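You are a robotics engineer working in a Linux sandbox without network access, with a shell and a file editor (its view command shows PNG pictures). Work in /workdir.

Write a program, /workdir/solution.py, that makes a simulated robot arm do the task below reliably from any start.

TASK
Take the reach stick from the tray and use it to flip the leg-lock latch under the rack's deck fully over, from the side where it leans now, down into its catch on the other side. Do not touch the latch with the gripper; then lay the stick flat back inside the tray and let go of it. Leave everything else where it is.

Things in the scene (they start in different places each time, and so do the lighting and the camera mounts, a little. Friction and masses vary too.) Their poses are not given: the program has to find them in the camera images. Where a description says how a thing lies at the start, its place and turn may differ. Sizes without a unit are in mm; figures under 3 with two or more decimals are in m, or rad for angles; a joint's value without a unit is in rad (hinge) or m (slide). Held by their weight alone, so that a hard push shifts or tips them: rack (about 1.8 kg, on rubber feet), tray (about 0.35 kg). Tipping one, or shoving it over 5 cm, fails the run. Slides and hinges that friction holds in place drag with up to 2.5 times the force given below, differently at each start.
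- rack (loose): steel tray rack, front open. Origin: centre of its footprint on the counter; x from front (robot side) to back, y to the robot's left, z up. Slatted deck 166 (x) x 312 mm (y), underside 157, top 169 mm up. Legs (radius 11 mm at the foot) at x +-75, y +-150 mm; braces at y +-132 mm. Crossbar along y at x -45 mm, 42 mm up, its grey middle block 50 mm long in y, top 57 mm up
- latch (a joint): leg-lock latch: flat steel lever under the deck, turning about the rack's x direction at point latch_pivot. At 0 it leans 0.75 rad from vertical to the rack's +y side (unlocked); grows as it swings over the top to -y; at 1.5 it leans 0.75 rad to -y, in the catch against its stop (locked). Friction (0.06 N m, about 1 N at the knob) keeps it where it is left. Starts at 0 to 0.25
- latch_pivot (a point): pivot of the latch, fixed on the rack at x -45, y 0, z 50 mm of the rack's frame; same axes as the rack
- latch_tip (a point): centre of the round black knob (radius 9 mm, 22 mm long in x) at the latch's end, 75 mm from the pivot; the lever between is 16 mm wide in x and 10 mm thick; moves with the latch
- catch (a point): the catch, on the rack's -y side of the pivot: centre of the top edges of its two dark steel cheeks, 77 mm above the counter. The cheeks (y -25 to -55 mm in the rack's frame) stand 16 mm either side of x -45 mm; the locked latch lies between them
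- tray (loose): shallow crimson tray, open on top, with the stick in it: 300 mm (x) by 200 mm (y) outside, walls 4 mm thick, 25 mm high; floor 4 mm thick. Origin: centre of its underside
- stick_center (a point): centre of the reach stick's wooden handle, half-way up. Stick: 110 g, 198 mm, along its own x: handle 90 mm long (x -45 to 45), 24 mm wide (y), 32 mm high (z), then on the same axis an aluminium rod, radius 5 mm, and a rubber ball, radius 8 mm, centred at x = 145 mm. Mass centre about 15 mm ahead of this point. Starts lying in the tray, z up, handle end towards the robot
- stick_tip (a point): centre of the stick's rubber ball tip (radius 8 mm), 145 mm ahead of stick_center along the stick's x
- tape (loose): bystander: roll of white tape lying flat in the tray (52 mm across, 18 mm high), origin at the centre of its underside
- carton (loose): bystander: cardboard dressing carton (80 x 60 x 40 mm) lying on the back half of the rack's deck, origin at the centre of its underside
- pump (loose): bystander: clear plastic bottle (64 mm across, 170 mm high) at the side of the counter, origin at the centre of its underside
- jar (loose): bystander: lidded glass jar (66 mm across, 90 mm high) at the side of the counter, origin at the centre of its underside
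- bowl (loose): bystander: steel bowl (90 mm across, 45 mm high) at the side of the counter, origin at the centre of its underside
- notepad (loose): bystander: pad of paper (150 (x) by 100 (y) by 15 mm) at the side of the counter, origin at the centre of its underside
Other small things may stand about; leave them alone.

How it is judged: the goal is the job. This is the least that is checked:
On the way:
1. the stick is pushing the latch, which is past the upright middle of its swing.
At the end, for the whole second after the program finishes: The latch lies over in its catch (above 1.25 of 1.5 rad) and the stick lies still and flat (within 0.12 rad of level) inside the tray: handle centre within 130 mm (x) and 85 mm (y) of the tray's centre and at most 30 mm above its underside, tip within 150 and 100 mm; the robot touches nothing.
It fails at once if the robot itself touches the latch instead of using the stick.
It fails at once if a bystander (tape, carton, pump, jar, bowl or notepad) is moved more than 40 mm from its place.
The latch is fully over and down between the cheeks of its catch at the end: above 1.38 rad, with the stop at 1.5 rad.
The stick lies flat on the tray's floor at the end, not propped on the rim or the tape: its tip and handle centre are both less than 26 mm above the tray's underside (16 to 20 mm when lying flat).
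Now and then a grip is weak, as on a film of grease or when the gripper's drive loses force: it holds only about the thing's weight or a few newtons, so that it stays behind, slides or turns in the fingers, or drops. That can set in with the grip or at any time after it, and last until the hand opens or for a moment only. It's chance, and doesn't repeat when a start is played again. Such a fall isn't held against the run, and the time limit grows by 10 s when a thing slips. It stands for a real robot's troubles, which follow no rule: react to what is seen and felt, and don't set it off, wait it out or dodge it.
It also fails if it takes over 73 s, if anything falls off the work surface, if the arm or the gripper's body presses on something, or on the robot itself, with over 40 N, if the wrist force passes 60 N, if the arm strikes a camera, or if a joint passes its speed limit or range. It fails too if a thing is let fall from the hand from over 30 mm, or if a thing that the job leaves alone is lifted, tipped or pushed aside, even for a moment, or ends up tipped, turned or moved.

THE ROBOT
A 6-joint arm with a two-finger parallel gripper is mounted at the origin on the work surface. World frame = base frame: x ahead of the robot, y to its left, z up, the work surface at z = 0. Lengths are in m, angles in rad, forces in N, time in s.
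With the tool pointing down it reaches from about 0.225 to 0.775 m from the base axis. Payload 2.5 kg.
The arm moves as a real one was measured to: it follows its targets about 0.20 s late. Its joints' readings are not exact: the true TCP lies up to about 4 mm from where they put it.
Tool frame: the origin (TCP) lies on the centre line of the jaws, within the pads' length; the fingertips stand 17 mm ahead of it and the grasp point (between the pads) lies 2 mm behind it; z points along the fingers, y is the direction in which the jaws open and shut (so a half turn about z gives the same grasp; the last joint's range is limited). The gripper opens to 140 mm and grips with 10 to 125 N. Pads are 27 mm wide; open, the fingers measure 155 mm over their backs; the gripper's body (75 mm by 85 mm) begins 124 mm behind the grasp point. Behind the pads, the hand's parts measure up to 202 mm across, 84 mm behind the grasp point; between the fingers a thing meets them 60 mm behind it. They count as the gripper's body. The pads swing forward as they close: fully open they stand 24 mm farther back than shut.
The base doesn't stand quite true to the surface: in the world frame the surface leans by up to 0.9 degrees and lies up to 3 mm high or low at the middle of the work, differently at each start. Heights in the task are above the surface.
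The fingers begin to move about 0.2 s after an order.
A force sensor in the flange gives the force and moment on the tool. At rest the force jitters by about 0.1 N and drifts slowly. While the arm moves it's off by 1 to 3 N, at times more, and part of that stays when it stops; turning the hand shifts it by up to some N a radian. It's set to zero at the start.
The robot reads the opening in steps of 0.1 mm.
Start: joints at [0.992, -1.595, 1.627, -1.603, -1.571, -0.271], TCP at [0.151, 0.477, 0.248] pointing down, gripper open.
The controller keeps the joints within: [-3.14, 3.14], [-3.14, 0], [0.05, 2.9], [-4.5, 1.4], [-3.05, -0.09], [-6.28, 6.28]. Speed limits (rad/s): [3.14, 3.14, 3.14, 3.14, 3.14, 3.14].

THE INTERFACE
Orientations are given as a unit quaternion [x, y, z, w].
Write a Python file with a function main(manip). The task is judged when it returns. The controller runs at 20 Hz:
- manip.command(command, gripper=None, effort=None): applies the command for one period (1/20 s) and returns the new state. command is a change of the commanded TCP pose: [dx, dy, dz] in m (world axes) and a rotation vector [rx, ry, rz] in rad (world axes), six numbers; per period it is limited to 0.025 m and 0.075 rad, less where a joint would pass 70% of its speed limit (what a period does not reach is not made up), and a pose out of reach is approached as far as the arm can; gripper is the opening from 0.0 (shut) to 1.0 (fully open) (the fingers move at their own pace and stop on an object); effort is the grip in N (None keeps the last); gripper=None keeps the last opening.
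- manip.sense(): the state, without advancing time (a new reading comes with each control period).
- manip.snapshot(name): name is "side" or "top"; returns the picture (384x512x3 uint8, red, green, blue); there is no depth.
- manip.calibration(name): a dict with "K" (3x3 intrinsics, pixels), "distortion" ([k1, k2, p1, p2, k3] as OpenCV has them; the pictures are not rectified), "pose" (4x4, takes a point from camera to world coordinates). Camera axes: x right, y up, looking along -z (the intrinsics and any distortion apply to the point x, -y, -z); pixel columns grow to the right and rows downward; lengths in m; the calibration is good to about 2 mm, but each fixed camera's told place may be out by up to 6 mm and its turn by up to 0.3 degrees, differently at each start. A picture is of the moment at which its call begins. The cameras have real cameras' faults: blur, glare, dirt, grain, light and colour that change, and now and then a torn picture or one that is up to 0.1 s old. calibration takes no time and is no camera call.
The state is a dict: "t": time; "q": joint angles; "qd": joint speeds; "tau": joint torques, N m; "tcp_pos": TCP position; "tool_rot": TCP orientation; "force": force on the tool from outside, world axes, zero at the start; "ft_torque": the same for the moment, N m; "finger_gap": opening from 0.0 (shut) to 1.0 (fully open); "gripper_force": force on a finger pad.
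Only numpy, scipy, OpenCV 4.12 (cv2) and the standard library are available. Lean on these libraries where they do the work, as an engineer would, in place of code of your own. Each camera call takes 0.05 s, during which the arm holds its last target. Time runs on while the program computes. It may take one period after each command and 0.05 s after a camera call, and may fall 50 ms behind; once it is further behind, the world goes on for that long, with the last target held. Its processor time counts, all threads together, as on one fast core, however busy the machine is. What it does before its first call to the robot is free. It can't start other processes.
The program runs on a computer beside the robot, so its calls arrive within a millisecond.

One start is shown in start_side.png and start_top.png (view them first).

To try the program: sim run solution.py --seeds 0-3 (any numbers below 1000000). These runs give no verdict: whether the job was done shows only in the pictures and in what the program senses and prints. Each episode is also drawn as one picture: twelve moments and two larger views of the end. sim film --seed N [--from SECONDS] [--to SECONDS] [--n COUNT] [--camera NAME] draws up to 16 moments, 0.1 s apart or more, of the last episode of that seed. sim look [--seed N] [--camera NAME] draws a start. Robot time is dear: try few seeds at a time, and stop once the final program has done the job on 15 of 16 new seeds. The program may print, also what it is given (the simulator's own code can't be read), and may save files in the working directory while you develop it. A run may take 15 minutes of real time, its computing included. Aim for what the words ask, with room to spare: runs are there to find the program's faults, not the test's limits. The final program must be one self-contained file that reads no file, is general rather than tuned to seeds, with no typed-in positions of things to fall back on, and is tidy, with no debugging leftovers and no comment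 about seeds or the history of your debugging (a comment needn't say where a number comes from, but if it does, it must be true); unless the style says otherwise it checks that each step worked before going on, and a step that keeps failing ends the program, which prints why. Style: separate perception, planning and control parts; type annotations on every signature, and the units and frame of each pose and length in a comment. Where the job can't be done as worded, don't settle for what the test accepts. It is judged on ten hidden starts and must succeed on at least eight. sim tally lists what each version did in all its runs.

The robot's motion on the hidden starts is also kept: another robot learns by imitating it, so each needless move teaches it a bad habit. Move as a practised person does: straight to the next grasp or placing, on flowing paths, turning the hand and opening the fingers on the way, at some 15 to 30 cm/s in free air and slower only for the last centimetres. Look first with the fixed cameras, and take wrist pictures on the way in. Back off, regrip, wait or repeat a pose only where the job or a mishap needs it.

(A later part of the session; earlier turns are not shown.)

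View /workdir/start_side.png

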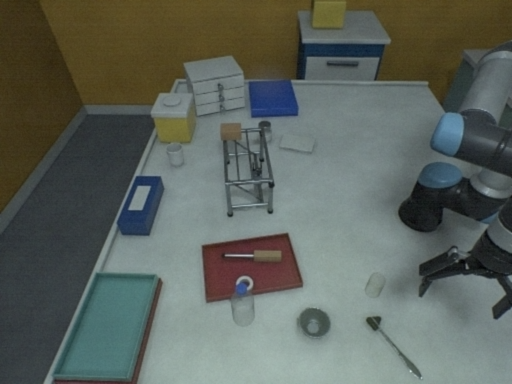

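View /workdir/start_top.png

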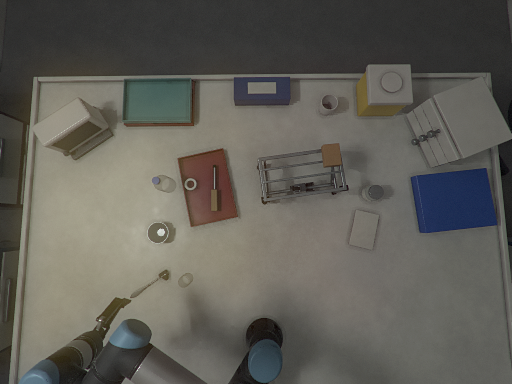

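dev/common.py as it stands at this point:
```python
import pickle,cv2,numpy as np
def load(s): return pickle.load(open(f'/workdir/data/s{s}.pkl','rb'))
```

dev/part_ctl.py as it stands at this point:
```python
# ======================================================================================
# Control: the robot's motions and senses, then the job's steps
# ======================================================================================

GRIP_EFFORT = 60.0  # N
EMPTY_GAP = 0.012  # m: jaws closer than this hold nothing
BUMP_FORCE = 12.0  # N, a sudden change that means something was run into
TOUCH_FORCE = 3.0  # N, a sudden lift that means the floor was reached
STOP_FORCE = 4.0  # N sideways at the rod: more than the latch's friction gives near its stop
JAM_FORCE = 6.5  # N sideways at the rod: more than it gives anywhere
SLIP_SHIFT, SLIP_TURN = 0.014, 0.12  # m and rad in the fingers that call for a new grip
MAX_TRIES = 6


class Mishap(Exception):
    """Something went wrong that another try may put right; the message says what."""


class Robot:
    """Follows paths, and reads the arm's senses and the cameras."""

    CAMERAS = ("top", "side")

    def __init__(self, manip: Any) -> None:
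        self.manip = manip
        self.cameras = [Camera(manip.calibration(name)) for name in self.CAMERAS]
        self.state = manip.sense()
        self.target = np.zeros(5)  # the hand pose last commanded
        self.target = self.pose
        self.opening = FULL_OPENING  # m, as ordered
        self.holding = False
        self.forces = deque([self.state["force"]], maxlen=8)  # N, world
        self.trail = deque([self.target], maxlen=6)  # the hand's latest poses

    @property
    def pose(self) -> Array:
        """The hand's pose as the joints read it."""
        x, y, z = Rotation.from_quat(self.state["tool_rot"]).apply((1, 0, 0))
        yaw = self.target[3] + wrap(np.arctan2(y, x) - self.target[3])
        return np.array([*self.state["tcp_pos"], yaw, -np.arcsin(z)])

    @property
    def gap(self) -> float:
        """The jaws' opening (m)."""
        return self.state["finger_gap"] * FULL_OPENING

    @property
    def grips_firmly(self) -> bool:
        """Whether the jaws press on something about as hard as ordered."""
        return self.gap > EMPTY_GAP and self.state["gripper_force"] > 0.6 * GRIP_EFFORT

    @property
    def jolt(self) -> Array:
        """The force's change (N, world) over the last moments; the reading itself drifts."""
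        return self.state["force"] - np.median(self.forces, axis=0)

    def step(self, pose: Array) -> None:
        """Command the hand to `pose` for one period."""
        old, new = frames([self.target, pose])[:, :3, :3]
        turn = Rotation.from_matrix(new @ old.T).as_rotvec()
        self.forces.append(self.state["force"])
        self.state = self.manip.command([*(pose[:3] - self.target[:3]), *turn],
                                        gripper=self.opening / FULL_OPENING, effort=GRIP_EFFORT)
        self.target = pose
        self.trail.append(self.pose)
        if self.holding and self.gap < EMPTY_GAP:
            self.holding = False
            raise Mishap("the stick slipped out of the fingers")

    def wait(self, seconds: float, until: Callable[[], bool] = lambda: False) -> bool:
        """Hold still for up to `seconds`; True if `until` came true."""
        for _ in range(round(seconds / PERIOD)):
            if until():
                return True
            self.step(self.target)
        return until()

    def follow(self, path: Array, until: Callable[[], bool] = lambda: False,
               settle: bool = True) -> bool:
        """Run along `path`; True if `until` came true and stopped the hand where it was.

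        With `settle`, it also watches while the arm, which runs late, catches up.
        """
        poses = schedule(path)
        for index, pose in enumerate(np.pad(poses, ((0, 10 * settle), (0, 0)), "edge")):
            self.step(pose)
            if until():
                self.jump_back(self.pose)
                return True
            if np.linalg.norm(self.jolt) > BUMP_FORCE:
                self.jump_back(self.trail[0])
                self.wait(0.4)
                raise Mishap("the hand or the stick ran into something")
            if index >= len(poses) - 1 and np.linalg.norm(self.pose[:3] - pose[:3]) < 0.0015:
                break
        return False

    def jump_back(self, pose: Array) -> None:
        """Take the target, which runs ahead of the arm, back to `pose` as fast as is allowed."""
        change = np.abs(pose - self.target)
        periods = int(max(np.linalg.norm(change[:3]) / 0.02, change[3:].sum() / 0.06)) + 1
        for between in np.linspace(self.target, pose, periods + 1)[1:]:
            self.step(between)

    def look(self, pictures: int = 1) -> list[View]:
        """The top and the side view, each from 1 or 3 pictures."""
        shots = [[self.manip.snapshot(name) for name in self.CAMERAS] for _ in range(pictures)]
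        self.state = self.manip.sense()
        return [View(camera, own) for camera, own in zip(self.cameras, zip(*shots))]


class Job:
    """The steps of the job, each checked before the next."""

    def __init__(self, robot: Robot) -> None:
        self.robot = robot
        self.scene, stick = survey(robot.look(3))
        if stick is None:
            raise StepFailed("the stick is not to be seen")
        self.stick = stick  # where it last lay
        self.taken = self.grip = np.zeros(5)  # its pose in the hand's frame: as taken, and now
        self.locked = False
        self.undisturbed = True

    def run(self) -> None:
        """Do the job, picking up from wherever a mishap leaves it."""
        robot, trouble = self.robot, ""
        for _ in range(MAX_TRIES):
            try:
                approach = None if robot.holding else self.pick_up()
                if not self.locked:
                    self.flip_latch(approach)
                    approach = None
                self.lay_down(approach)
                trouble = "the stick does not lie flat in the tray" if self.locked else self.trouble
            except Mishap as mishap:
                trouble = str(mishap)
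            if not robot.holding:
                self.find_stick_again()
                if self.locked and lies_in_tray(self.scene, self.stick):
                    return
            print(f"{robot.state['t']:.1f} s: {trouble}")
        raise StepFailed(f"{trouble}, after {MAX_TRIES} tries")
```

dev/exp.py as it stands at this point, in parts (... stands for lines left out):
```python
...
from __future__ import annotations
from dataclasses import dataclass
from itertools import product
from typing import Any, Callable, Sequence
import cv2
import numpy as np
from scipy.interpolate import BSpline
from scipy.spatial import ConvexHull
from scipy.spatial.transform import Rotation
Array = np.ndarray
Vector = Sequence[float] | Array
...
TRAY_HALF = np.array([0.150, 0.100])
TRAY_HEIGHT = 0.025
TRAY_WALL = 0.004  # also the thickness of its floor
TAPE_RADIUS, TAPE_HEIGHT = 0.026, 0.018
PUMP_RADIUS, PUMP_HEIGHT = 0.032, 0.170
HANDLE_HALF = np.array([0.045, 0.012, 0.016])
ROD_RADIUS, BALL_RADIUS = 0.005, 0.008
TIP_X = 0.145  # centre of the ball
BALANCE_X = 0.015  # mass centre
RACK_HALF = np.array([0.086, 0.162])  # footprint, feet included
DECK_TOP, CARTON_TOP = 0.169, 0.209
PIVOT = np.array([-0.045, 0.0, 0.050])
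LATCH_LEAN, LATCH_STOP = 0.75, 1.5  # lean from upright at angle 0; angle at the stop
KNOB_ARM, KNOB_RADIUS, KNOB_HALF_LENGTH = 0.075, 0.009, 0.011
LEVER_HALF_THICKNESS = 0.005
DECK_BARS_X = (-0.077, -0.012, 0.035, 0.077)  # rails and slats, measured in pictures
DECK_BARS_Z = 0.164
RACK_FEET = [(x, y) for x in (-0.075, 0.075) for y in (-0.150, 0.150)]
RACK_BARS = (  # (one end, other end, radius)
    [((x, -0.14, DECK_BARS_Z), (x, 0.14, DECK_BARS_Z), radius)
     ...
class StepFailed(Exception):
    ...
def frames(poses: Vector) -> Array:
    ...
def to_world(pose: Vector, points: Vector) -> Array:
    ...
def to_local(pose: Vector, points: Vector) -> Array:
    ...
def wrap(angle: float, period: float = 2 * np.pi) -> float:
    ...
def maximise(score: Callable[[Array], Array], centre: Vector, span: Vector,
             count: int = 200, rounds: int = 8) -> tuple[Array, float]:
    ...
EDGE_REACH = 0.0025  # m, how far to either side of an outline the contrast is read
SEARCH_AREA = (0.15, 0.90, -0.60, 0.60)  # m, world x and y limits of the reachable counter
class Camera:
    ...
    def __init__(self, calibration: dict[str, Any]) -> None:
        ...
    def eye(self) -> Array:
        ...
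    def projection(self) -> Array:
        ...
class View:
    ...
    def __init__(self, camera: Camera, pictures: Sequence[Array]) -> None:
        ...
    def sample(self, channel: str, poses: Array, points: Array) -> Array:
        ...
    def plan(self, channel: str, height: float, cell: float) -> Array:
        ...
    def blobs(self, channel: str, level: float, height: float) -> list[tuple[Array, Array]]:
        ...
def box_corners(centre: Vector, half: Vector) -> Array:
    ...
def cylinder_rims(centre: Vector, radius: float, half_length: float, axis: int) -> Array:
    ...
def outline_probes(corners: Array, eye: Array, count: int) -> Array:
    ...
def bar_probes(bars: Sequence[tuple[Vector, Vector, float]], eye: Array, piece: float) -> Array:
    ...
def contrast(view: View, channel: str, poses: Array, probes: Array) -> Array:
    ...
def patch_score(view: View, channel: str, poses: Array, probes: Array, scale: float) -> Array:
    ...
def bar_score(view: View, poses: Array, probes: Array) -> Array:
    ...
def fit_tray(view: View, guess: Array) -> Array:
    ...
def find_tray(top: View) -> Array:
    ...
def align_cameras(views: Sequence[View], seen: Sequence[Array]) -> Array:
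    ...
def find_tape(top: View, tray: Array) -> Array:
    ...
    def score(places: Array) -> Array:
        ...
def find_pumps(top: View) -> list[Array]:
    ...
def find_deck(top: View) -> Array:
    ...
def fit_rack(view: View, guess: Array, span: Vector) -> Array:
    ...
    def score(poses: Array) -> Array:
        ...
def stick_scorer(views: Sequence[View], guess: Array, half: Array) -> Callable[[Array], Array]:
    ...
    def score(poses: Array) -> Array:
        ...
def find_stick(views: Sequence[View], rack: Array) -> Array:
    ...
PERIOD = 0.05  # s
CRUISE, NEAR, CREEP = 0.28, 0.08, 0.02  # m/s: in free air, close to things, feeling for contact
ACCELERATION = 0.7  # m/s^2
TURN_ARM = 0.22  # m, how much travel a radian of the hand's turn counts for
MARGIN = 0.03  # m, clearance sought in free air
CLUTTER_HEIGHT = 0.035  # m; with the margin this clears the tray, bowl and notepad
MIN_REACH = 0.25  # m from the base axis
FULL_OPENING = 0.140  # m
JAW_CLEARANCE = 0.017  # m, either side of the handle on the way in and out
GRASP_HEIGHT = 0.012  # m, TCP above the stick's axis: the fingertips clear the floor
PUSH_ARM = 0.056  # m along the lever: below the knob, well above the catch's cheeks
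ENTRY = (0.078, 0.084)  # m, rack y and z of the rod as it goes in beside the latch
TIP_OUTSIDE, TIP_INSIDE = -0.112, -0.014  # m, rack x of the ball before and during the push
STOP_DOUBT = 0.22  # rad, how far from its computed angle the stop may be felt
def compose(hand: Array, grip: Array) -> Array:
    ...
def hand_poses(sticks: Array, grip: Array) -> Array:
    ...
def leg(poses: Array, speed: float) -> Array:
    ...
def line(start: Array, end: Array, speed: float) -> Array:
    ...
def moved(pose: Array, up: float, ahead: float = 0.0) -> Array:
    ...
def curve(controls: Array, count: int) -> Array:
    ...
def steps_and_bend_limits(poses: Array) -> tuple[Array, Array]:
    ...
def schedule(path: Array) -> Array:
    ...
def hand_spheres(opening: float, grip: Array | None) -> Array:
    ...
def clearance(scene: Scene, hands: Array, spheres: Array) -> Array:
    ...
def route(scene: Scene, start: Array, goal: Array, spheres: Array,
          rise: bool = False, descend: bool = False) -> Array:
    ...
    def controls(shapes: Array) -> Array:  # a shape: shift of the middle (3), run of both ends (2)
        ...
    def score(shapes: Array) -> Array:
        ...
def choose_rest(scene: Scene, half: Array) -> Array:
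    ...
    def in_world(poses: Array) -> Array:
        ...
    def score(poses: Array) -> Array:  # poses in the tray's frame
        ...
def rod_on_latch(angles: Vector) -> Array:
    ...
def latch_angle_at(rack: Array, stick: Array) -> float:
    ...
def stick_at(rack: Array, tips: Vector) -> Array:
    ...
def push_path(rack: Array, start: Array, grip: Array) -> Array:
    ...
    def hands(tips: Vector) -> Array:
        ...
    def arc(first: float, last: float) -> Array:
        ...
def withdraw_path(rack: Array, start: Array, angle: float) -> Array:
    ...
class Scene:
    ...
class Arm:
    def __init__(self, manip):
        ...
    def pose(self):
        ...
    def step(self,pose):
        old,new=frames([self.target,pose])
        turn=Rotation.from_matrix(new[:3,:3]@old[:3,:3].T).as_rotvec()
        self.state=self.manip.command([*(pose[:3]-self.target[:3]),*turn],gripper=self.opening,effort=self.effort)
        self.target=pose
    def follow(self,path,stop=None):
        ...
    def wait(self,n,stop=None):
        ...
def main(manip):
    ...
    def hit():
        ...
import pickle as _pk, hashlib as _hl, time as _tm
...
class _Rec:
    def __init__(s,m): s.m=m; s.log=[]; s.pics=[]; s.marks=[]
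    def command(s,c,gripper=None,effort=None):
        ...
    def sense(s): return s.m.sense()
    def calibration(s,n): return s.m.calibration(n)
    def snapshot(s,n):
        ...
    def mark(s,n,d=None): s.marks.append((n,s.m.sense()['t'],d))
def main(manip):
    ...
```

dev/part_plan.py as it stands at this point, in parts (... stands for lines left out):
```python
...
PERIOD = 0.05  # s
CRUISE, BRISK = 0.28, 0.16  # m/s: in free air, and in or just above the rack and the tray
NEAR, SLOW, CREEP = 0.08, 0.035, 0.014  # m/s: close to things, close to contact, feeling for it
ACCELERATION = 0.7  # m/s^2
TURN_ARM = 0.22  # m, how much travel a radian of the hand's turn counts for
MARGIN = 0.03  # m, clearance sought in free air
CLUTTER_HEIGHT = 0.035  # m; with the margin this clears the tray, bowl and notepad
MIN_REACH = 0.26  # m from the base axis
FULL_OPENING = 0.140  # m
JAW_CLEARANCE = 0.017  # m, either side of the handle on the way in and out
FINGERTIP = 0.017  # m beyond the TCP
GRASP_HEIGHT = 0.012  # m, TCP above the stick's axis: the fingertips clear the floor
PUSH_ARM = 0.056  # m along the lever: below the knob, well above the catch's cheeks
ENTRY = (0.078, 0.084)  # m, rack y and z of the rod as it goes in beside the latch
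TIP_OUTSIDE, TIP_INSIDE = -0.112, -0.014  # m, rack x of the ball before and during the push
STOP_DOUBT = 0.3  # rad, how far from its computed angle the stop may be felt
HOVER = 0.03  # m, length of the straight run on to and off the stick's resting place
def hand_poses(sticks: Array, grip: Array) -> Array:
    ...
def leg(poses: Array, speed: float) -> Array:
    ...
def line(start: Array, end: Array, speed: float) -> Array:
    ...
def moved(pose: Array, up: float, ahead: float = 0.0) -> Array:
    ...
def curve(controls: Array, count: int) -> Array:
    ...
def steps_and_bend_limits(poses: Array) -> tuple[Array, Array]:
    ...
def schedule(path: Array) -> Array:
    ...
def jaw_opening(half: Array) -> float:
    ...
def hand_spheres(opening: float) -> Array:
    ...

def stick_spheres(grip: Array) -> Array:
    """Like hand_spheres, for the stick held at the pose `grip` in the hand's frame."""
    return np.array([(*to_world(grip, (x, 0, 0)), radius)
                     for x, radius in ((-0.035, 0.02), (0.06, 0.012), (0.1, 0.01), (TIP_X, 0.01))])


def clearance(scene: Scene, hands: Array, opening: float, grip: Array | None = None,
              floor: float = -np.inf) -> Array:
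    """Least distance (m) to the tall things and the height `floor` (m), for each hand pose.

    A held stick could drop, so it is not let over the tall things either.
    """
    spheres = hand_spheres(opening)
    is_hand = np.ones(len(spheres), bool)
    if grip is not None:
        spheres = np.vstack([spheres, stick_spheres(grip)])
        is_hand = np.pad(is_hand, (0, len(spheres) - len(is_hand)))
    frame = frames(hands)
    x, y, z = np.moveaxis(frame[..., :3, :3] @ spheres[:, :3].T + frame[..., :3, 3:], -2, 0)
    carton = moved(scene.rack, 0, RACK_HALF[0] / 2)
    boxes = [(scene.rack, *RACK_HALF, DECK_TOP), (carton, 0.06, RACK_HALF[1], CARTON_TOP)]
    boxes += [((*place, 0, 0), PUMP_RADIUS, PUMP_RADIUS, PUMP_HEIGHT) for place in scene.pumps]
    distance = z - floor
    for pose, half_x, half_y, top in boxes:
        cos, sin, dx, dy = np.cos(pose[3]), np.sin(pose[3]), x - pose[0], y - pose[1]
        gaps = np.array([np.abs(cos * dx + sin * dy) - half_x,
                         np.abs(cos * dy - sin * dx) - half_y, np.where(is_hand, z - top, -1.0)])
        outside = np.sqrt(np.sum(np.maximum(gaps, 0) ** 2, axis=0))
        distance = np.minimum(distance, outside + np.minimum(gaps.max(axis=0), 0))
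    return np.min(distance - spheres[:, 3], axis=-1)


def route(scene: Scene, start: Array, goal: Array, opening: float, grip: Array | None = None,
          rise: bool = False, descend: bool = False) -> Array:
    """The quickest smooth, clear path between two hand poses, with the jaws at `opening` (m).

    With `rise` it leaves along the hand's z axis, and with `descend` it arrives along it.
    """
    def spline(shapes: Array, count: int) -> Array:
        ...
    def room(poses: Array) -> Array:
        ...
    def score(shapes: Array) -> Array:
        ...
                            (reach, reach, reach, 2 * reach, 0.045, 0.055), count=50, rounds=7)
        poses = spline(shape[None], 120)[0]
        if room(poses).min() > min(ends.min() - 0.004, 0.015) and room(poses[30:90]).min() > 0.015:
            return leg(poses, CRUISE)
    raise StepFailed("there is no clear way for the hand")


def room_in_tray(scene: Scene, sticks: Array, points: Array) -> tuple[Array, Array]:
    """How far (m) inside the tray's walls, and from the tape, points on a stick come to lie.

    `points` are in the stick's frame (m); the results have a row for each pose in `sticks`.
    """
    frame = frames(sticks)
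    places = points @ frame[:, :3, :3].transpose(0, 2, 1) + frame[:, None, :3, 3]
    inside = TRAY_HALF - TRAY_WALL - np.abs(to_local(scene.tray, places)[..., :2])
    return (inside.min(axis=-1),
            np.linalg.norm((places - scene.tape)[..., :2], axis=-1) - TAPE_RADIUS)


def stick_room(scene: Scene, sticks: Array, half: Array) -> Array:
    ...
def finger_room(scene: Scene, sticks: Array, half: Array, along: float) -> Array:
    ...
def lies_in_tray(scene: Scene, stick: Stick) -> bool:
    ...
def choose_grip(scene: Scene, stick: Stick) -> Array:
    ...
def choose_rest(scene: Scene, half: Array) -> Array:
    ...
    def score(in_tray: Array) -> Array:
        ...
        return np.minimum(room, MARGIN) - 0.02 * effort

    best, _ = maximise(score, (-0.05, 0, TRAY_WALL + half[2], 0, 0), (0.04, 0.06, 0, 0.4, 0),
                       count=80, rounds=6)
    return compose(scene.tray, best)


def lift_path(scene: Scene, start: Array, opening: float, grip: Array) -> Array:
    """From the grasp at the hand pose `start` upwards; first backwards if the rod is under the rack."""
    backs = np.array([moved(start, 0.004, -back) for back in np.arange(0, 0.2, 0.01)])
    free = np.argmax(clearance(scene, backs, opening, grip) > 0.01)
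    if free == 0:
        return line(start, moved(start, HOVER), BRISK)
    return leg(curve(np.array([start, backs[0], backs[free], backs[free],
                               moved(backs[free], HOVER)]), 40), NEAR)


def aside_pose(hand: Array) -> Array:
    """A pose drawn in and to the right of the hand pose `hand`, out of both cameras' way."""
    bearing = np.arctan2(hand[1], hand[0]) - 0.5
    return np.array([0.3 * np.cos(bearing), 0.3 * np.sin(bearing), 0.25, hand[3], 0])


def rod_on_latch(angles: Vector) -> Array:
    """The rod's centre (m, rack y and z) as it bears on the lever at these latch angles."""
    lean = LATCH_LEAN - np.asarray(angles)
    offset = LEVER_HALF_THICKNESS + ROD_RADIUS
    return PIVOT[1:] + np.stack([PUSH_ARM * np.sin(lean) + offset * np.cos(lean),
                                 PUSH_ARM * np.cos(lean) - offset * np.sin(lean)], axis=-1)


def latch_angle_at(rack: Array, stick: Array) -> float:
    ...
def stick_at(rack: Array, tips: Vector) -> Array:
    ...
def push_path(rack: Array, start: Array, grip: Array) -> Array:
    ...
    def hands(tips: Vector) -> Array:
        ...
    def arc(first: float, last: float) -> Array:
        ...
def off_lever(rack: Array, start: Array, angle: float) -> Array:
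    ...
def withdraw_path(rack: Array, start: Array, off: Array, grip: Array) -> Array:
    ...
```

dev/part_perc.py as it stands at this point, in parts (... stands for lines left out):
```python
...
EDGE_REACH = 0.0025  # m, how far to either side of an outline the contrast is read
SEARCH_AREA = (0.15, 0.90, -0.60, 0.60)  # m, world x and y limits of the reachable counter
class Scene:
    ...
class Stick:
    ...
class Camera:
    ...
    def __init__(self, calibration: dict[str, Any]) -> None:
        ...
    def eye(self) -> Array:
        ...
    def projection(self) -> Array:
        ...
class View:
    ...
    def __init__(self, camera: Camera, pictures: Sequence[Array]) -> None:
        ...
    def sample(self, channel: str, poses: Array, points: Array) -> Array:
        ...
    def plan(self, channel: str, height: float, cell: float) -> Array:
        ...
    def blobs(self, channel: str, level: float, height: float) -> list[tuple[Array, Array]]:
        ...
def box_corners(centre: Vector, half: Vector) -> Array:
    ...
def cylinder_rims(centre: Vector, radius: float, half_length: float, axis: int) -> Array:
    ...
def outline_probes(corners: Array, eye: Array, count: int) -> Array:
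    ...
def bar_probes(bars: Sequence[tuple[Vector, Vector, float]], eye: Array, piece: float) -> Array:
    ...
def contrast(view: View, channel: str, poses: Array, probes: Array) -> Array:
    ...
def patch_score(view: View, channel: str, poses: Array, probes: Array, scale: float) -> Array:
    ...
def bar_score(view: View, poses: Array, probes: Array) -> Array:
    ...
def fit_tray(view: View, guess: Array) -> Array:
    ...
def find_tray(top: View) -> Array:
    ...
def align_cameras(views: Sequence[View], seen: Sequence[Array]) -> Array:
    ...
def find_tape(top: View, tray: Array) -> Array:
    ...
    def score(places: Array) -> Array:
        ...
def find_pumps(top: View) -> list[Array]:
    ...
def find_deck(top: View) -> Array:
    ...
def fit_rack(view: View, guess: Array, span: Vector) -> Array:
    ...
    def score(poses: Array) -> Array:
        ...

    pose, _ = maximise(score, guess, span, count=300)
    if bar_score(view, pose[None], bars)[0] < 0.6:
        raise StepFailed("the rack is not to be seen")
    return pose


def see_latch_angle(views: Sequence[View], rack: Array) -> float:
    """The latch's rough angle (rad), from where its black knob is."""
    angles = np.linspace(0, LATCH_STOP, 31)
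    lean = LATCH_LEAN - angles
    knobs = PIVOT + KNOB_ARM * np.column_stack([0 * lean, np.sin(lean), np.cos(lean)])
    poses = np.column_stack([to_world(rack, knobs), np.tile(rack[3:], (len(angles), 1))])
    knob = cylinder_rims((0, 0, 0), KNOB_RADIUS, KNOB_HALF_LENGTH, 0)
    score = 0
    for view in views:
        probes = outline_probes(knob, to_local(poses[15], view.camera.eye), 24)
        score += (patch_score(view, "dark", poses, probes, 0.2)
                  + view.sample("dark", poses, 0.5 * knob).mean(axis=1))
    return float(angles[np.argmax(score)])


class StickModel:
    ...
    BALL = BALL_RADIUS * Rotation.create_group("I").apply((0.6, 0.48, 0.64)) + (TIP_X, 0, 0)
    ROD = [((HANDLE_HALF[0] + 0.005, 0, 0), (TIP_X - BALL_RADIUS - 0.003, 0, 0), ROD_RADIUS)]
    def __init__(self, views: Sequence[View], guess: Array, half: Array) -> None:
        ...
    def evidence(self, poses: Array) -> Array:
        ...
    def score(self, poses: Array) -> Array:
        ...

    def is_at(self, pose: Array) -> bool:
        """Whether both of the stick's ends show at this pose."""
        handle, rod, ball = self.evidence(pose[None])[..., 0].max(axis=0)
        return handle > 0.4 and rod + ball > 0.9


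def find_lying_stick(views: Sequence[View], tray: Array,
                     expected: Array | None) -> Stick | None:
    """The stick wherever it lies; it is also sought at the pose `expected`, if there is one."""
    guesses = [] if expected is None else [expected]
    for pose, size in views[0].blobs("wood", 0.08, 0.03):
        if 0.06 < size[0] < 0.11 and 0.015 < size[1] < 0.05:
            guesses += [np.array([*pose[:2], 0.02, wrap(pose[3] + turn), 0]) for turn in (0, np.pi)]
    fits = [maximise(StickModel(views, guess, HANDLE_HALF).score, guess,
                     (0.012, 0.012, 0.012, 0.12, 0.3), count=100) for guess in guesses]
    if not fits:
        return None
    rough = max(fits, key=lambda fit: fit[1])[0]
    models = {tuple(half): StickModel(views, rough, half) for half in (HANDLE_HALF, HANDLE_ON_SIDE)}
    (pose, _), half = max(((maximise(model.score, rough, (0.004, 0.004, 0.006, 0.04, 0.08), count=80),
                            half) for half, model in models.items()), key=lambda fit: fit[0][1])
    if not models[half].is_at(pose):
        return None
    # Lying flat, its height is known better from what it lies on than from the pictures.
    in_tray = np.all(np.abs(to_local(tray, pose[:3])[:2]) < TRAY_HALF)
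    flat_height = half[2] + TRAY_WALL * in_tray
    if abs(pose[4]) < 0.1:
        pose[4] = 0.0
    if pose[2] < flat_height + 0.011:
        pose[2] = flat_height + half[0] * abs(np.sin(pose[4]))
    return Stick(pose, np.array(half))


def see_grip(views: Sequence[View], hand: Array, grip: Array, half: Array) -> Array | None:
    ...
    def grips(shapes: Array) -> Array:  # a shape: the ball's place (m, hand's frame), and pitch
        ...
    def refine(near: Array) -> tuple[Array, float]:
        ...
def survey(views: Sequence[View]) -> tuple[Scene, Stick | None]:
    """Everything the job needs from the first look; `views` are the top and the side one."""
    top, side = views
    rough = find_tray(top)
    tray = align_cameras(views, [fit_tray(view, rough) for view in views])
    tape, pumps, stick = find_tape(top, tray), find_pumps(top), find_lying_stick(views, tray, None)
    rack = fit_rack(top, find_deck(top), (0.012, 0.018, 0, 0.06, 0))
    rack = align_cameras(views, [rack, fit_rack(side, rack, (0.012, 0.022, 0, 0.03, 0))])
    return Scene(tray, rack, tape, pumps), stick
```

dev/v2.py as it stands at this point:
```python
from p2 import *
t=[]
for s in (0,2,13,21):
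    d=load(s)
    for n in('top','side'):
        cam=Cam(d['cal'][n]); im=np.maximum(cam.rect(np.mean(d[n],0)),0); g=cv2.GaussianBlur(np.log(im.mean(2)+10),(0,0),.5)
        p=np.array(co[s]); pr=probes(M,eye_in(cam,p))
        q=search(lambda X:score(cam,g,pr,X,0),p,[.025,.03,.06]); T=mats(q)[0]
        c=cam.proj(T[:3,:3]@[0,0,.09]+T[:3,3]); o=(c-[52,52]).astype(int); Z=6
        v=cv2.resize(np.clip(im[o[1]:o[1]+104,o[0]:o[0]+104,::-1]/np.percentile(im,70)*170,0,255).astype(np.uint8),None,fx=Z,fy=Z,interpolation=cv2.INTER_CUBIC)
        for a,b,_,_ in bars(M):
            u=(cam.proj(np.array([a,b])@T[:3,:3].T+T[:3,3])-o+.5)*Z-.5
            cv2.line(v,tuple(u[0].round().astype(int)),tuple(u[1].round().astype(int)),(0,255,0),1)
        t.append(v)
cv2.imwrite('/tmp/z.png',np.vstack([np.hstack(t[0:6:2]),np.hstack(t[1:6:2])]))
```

```bash
cd /workdir; python3 - <<'E'
s=open('dev/part_ctl.py').read()
s=s[:s.index('class Job:')]
s=s.replace("GRIP_EFFORT = 60.0  # N","GRIP_EFFORT, GENTLE_EFFORT = 60.0, 20.0  # N; the gentle grip gives when the stick touches down")
s=s.replace("        self.holding = False\n        self.forces","        self.effort = GRIP_EFFORT\n        self.holding = False\n        self.forces")
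s=s.replace("effort=GRIP_EFFORT)","effort=self.effort)").replace("> 0.6 * GRIP_EFFORT","> 0.6 * self.effort")
s=s.replace("SLIP_SHIFT, SLIP_TURN = 0.014, 0.12  # m and rad in the fingers that call for a new grip",
"SLIP_LIMITS = np.array([0.020, np.inf, 0.013, np.inf, 0.15])  # pose change in the hand's frame")
s=s.replace('''    def look(self''','''    def release(self, opening: float) -> None:
        """Open the jaws to `opening` (m) and wait until they have."""
        self.holding, self.opening = False, opening
        if not self.wait(1.5, lambda: self.gap > opening - 0.012):
            raise StepFailed("the fingers do not open")

    def look(self''')
s+='''class Job:
    """The steps of the job, each checked before the next."""

    def __init__(self, robot: Robot) -> None:
        self.robot = robot
        self.scene, stick = survey(robot.look(3))
        if stick is None:
            raise StepFailed("the stick is not to be seen")
        self.stick = stick  # where it was last seen or put
        self.taken = self.grip = np.zeros(5)  # its pose in the hand's frame: as taken, and now
        self.stops_felt = 0
        self.locked = False

    def run(self) -> None:
        """Do the job, carrying on from wherever a mishap leaves it."""
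        for attempt in range(MAX_TRIES):
            trouble = None
            try:
                if not self.robot.holding:
                    self.pick_up(NEAR if attempt == 0 else SLOW)
                if not self.locked:
                    trouble = self.flip_latch()
                self.lay_down()
            except Mishap as mishap:
                trouble = str(mishap)
            if not self.robot.holding:
                self.find_stick_again()
                if self.locked and lies_in_tray(self.scene, self.stick):
                    self.report("done: the latch is in its catch and the stick lies in the tray")
                    return
            self.report(trouble or "the stick does not lie flat in the tray")
        raise StepFailed(f"still not done after {MAX_TRIES} tries")

    def report(self, text: str) -> None:
        """Print a line with the time."""
        print(f"{self.robot.state['t']:5.1f} s  {text}")

    def way_to(self, goal: Array, descend: bool = False) -> Array:
        """A path from where the hand is to the hand pose `goal`."""
        robot = self.robot
        if robot.holding:
            return travel(self.scene, robot.target, goal, robot.gap, self.grip, descend)
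        return travel(self.scene, robot.target, goal, robot.opening, None, descend)

    def pick_up(self, speed: float) -> None:
        """Grasp the handle from above, coming down on it at `speed` (m/s)."""
        robot, opening = self.robot, jaw_opening(self.stick.half)
        self.taken = self.grip = choose_grip(self.scene, self.stick)
        self.stick.pose[3] = wrap(self.stick.pose[3])
        grasp = hand_poses(self.stick.pose, self.grip)
        hover = moved(grasp, HOVER)
        robot.opening, robot.effort = opening, GRIP_EFFORT
        path = np.vstack([self.way_to(hover, descend=True), line(hover, grasp, speed)])
        if robot.follow(path, lambda: robot.pose[2] < hover[2] and robot.jolt[2] > 2 * TOUCH_FORCE):
            robot.jump_back(moved(robot.target, 0.004))
            self.taken = self.grip = self.grip - (0, 0, robot.target[2] - grasp[2], 0, 0)
        for _ in range(2):
            robot.opening = 0.0
            robot.wait(1.2, lambda: robot.grips_firmly or robot.gap < EMPTY_GAP)
            if robot.grips_firmly and robot.gap < 2 * HANDLE_HALF[2] + 0.003:
                robot.holding = True
                return
            missed = robot.gap < EMPTY_GAP
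            robot.release(opening)
            if missed:
                break
        raise Mishap("the fingers did not get a firm hold of the handle")

    def check_grip(self) -> list[View]:
        """Look at the held stick and note how it now sits in the hand; gives the views."""
        for pictures in (1, 3):
            views = self.robot.look(pictures)
            seen = see_grip(views, self.robot.pose, self.grip, self.stick.half)
            if seen is not None and np.all(np.abs(seen - self.grip) < SLIP_LIMITS):
                break
        if seen is None:
            self.report("the held stick does not show; going by touch")
        else:
            self.grip = seen
        return views

    @property
    def slipped(self) -> bool:
        """Whether the stick has slid or turned in the fingers since it was taken."""
        return bool(np.any(np.abs(self.grip - self.taken) > SLIP_LIMITS))

    def flip_latch(self) -> str | None:
        """Push the latch over until its stop is felt; gives what went wrong, if anything did."""
        robot, rack = self.robot, self.scene.rack
        robot.follow(self.way_to(hand_poses(stick_at(rack, (TIP_OUTSIDE, *ENTRY)), self.grip)))
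        self.check_grip()
        if self.slipped or not robot.grips_firmly:
            return "the grip gave way on the way to the latch"

        # The moment about the fingers' axis measures the push far better than the force does.
        arm = self.grip[0] + TIP_X + PIVOT[0] - TIP_INSIDE
        free_moment = robot.state["ft_torque"][2]
        earliest_stop = LATCH_STOP - 1.2 * STOP_DOUBT

        def angle_at(hand: Array) -> float:
            return latch_angle_at(rack, compose(hand, self.grip))

        def resisted() -> bool:
            push = (robot.state["ft_torque"][2] - free_moment) / arm
            return abs(push) > (STOP_FORCE if angle_at(robot.pose) > earliest_stop else JAM_FORCE)

        felt = robot.follow(push_path(rack, robot.target, self.grip), resisted)
        stopped, firm = robot.pose, robot.grips_firmly
        off = off_lever(rack, robot.target, angle_at(stopped))
        if not (felt and angle_at(stopped) > earliest_stop):  # see how it sits before pulling
            robot.follow(line(robot.target, off, NEAR))
            self.check_grip()
        robot.follow(withdraw_path(rack, robot.target, off, self.grip))
        views = self.check_grip()

        angle, seen_angle = angle_at(stopped), see_latch_angle(views, rack)
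        self.report(f"push {'stopped' if felt else 'ran out'} at {angle:.2f} rad, "
                    f"knob seen at {seen_angle:.2f} rad")
        if not (felt and firm and angle > earliest_stop):
            return "the latch's stop was not felt"
        self.stops_felt += 1
        self.locked = seen_angle > 1.1 or self.stops_felt > 1
        return None if self.locked else "the knob does not show in the catch"

    def lay_down(self) -> None:
        """Lower the stick, level, until it is felt on the tray's floor; let go and rise."""
        robot = self.robot
        rest = choose_rest(self.scene, self.stick.half)
        # Unless it slipped, the height at which it was taken is truer than the pictures'.
        if not self.slipped:
            self.grip = np.append(self.grip[:2], self.taken[2:])
        doubt = 0.012 if self.slipped else 0.004  # m, in the height of the touch
        hover, near, close, deepest = (hand_poses(moved(rest, up), self.grip)
                                       for up in (HOVER, 0.016, doubt, -doubt - 0.002))

        def touched() -> bool:
            if robot.pose[2] > hover[2] + 0.005 or np.hypot(*(robot.pose - hover)[:2]) > 0.01:
                return False
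            robot.effort = GENTLE_EFFORT
            return robot.jolt[2] > TOUCH_FORCE

        robot.follow(np.vstack([self.way_to(hover, descend=True), line(hover, near, NEAR),
                                line(near, close, SLOW), line(close, deepest, CREEP)]), touched)
        self.stick = Stick(rest, self.stick.half)
        robot.release(jaw_opening(self.stick.half))
        robot.follow(line(robot.target, moved(robot.target, 0.08), CRUISE))

    def find_stick_again(self) -> None:
        """Find the stick after letting go of it or losing it; move aside if the arm hides it."""
        robot = self.robot
        if robot.opening == 0:  # it has only just fallen
            robot.release(jaw_opening(self.stick.half))
        for side in (0, -1, 1):
            if side:
                robot.follow(self.way_to(aside_pose(robot.target, side)))
            stick = find_lying_stick(robot.look(3 if side else 1), self.scene.tray, self.stick.pose)
            if stick is not None:
                self.stick = stick
                return
        raise StepFailed("the stick is nowhere to be seen")


def main(manip: Any) -> None:
    """Entry point: do the job, or print why it cannot be done."""
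    try:
        Job(Robot(manip)).run()
    except (StepFailed, Mishap) as failure:
        print(f"giving up: {failure}")
'''
open('dev/part_ctl.py','w').write(s)
s=open('dev/part_plan.py').read()
a=s.index('def lift_path'); b=s.index('def rod_on_latch')
s=s[:a]+'''def aside_pose(hand: Array, side: int) -> Array:
    """A pose out of the cameras' way: drawn in, and left (1) or right (-1) of the pose `hand`."""
    bearing = np.arctan2(hand[1], hand[0]) + (0.5 if side < 0 else 1.2) * side
    return np.array([0.32 * np.cos(bearing), 0.32 * np.sin(bearing), 0.25, bearing, 0])


'''+s[b:]
s=s.replace('''def room_in_tray(''','''def travel(scene: Scene, start: Array, goal: Array, opening: float, grip: Array | None,
           descend: bool) -> Array:
    """Like route, but first straight up if the hand is low, and back if the rod is under the rack."""
    backs = np.array([moved(start, 0.004, -back) for back in np.arange(0, 0.2, 0.01)])
    free = 0 if grip is None else np.argmax(clearance(scene, backs, opening, grip) > 0.005)
    if free > 0:
        corners = np.array([start, backs[0], backs[free], backs[free], moved(backs[free], HOVER)])
        way_out = leg(curve(corners, 40), NEAR)
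    elif start[2] < CLUTTER_HEIGHT + HOVER:
        way_out = line(start, moved(start, HOVER), BRISK)
    else:
        return route(scene, start, goal, opening, grip, False, descend)
    return np.vstack([way_out, route(scene, way_out[-1, :5], goal, opening, grip, True, descend)])


def room_in_tray(''')
s=s.replace("grip: Array | None = None,\n          rise: bool = False, descend: bool = False)","grip: Array | None,\n          rise: bool, descend: bool)")
open('dev/part_plan.py','w').write(s)
E
cat >> dev/part_rec.py <<'E'
def _tap(name):
    f=globals()[name]
    def g(*a,**k):
        t=_tm.process_time(); r=f(*a,**k)
        _R.marks.append((name,_R.m.sense()['t'],dict(args=[x for x in a if not(isinstance(x,list) and isinstance(x[0],View))],res=r if name!='survey' else (vars(r[0]),vars(r[1]),[v.camera.frame.copy() for v in a[0]]),npic=len(_R.pics),cpu=_tm.process_time()-t)))
        if name=='find_lying_stick' and r is not None: _R.marks[-1][2]['res']=dict(pose=r.pose.copy(),half=r.half)
        if name=='see_grip': print('   grip',None if r is None else (r*1000).round(0))
        return r
    globals()[name]=g
for _n in('survey','see_grip','see_latch_angle','find_lying_stick'): _tap(_n)
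E
cat > dev/build.sh <<'E'
cd /workdir; cat dev/part_{head,perc,plan,ctl}.py > solution.py; cat solution.py dev/part_rec.py > dev/exp.py
E
bash dev/build.sh
cat > dev/plans.py <<'E'
import sys,time; from common import *; sys.path.insert(0,'/workdir'); import solution as S
np.set_printoptions(suppress=True,linewidth=200,precision=3)
T=[]
for sd in range(24):
    d=load(sd); V=[S.View(S.Camera(d['cal'][n]),d[n]) for n in('top','side')]
    t=time.process_time(); sc,st=S.survey(V); ts=[time.process_time()-t]
    g=S.choose_grip(sc,st); gr=S.hand_poses(st.pose,g); P=[];cl=[]
    def go(a,b,op,grip,de):
        t=time.process_time(); p=S.travel(sc,a,b,op,grip,de); ts.append(time.process_time()-t); q=S.schedule(p); P.append(q); cl.append(S.clearance(sc,q,op,grip).min())
    go(np.array([.151,.477,.248,1.26,0]),S.moved(gr,.03),.058,None,True)
    pre=S.hand_poses(S.stick_at(sc.rack,(S.TIP_OUTSIDE,*S.ENTRY)),g); go(gr,pre,.021,g,False)
    P.append(S.schedule(S.push_path(sc.rack,pre,g))[:-22]); P.append(S.schedule(S.withdraw_path(sc.rack,P[-1][-1],S.off_lever(sc.rack,P[-1][-1],1.5),g)))
    rest=S.choose_rest(sc,st.half); go(P[-1][-1],S.hand_poses(S.moved(rest,.03),g),.021,g,True)
    ev=S.StickModel(V,st.pose,st.half).evidence(st.pose[None])[...,0]
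    print(sd,'cpu',np.round(ts,2),'dur',[len(p)/20 for p in P],'clear',np.round(cl,3),'grip',g[[0,2]],st.half[1],st.pose[[2,4]],S.lies_in_tray(sc,st),'room',S.stick_room(sc,rest[None],st.half).round(3),'latch',round(S.see_latch_angle(V,sc.rack),2),len(sc.pumps))
    n0=len(P[0]);P=np.vstack(P); tip=np.array([S.to_world(p,(.13,0,0)) for p in P[n0:]])
    im=np.full((330,330,3),255,np.uint8); px=lambda p:np.c_[175-p[:,1]*330,280-p[:,0]*330].astype(np.int32)
    for k,h in((sc.rack,S.RACK_HALF),(sc.tray,S.TRAY_HALF)): cv2.polylines(im,[px(S.to_world(k,np.array([(1,1,0),(1,-1,0),(-1,-1,0),(-1,1,0)])*(*h,0)))],True,(0,0,0))
    for p in [sc.tape,*sc.pumps]: cv2.circle(im,tuple(px(p[None])[0]),8,(0,0,0))
    cv2.polylines(im,[px(P)],False,(255,0,0)); cv2.polylines(im,[px(tip)],False,(0,0,255)); cv2.polylines(im,[px(S.to_world(rest,[(-.045,0,0),(.15,0,0)]))],False,(0,150,200),2)
    cv2.polylines(im,[np.c_[np.arange(len(P)),329-P[:,2]*400].astype(np.int32)],False,(0,150,0)); cv2.putText(im,str(sd),(0,15),0,.5,0); T.append(im)
cv2.imwrite('/tmp/z.png',np.vstack([np.hstack(T[i:i+6]) for i in range(0,24,6)]))
E
cd dev; OPENBLAS_NUM_THREADS=1 python3 plans.py
```

View /tmp/z.png

```text
0 cpu [0.55 0.02 0.03 0.03] dur [2.45, 1.65, 2.9, 1.05, 1.65] clear [0.047 0.016 0.016] grip [-0.015 -0.012] 0.012 [0.02 0.  ] True room [0.03] latch 0.2 1
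1 cpu [0.34 0.02 0.03 0.03] dur [3.25, 2.05, 2.9, 1.05, 1.35] clear [0.046 0.016 0.016] grip [-0.015 -0.012] 0.012 [0.02 0.  ] True room [0.03] latch 0.1 1
2 cpu [0.35 0.02 0.03 0.03] dur [3.0, 1.55, 2.9, 1.05, 1.65] clear [0.139 0.016 0.016] grip [-0.015 -0.012] 0.012 [0.02 0.  ] True room [0.03] latch 0.15 1
3 cpu [0.52 0.03 0.04 0.04] dur [3.6, 2.1, 2.9, 1.05, 1.6] clear [0.103 0.016 0.016] grip [-0.015 -0.012] 0.012 [0.02 0.  ] True room [0.031] latch 0.15 1
4 cpu [0.35 0.04 0.05 0.05] dur [2.9, 1.7, 2.9, 1.05, 1.7] clear [0.132 0.016 0.016] grip [-0.015 -0.012] 0.012 [0.02 0.  ] True room [0.032] latch 0.2 1
5 cpu [0.52 0.04 0.09 0.09] dur [3.75, 3.0, 2.9, 1.05, 2.4] clear [0.028 0.016 0.017] grip [-0.015 -0.012] 0.012 [0.02 0.  ] True room [0.031] latch 0.1 1
6 cpu [0.4  0.03 0.04 0.04] dur [2.8, 1.75, 2.9, 1.05, 1.85] clear [0.054 0.016 0.017] grip [-0.015 -0.012] 0.012 [0.02 0.  ] True room [0.03] latch 0.05 1
7 cpu [0.33 0.03 0.06 0.06] dur [3.45, 3.45, 2.9, 1.05, 2.5] clear [0.027 0.016 0.017] grip [-0.015 -0.012] 0.012 [0.02 0.  ] True room [0.03] latch 0.0 1
8 cpu [0.34 0.04 0.04 0.03] dur [3.0, 2.25, 2.9, 1.05, 2.35] clear [0.145 0.016 0.016] grip [-0.015 -0.012] 0.012 [0.02 0.  ] True room [0.032] latch 0.15 1
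9 cpu [0.35 0.03 0.04 0.03] dur [3.35, 2.6, 2.9, 1.05, 1.8] clear [0.135 0.016 0.017] grip [-0.015 -0.012] 0.012 [0.02 0.  ] True room [0.03] latch 0.2 1
10 cpu [0.35 0.03 0.03 0.03] dur [2.9, 1.75, 2.9, 1.05, 1.8] clear [0.081 0.016 0.017] grip [-0.015 -0.012] 0.012 [0.02 0.  ] True room [0.03] latch 0.05 1
11 cpu [0.37 0.03 0.03 0.03] dur [2.85, 2.1, 2.9, 1.05, 2.15] clear [0.129 0.016 0.016] grip [-0.015 -0.012] 0.012 [0.02 0.  ] True room [0.033] latch 0.0 1
12 cpu [0.38 0.03 0.04 0.05] dur [3.45, 2.55, 2.9, 1.05, 1.85] clear [0.027 0.016 0.016] grip [-0.015 -0.012] 0.012 [0.02 0.  ] True room [0.03] latch 0.2 1
13 cpu [0.46 0.03 0.03 0.03] dur [3.55, 2.7, 2.9, 1.05, 2.1] clear [0.028 0.016 0.017] grip [-0.015 -0.012] 0.012 [0.02 0.  ] True room [0.03] latch 0.05 1
14 cpu [0.37 0.04 0.04 0.03] dur [2.75, 1.9, 2.9, 1.05, 2.05] clear [0.125 0.016 0.016] grip [-0.015 -0.012] 0.012 [0.02 0.  ] True room [0.03] latch 0.15 1
15 cpu [0.39 0.02 0.03 0.03] dur [3.0, 1.65, 2.9, 1.05, 1.75] clear [0.024 0.016 0.017] grip [-0.015 -0.012] 0.012 [0.02 0.  ] True room [0.03] latch 0.05 1
16 cpu [0.4  0.03 0.04 0.03] dur [3.25, 2.5, 2.9, 1.05, 1.65] clear [0.109 0.016 0.017] grip [-0.015 -0.012] 0.012 [0.02 0.  ] True room [0.03] latch 0.2 1
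17 cpu [0.34 0.03 0.03 0.03] dur [2.6, 1.75, 2.9, 1.05, 1.7] clear [0.08  0.016 0.016] grip [-0.015 -0.012] 0.012 [0.02 0.  ] True room [0.032] latch 0.05 1
18 cpu [0.35 0.04 0.08 0.04] dur [3.35, 3.05, 2.9, 1.05, 2.1] clear [0.049 0.016 0.016] grip [-0.02  -0.012] 0.012 [ 0.025 -0.115] False room [0.03] latch 0.15 1
19 cpu [0.37 0.02 0.06 0.08] dur [3.55, 3.7, 2.9, 1.05, 2.85] clear [0.029 0.016 0.016] grip [-0.015 -0.012] 0.012 [0.02 0.  ] True room [0.031] latch 0.25 1
20 cpu [0.35 0.03 0.04 0.03] dur [3.5, 2.95, 2.9, 1.05, 2.1] clear [0.056 0.016 0.017] grip [-0.015 -0.012] 0.012 [0.02 0.  ] True room [0.031] latch 0.05 1
21 cpu [0.37 0.03 0.03 0.04] dur [2.75, 1.65, 2.9, 1.05, 1.75] clear [0.112 0.016 0.016] grip [-0.015 -0.012] 0.012 [0.02 0.  ] True room [0.042] latch 0.05 1
22 cpu [0.55 0.04 0.06 0.07] dur [3.45, 2.6, 2.9, 1.05, 1.8] clear [0.119 0.016 0.016] grip [-0.015 -0.012] 0.012 [0.02 0.  ] True room [0.031] latch 0.05 2
23 cpu [0.54 0.05 0.11 0.09] dur [3.55, 3.2, 2.9, 1.05, 2.6] clear [0.039 0.016 0.016] grip [-0.015 -0.012] 0.012 [0.02 0.  ] True room [0.03] latch 0.0 1
```

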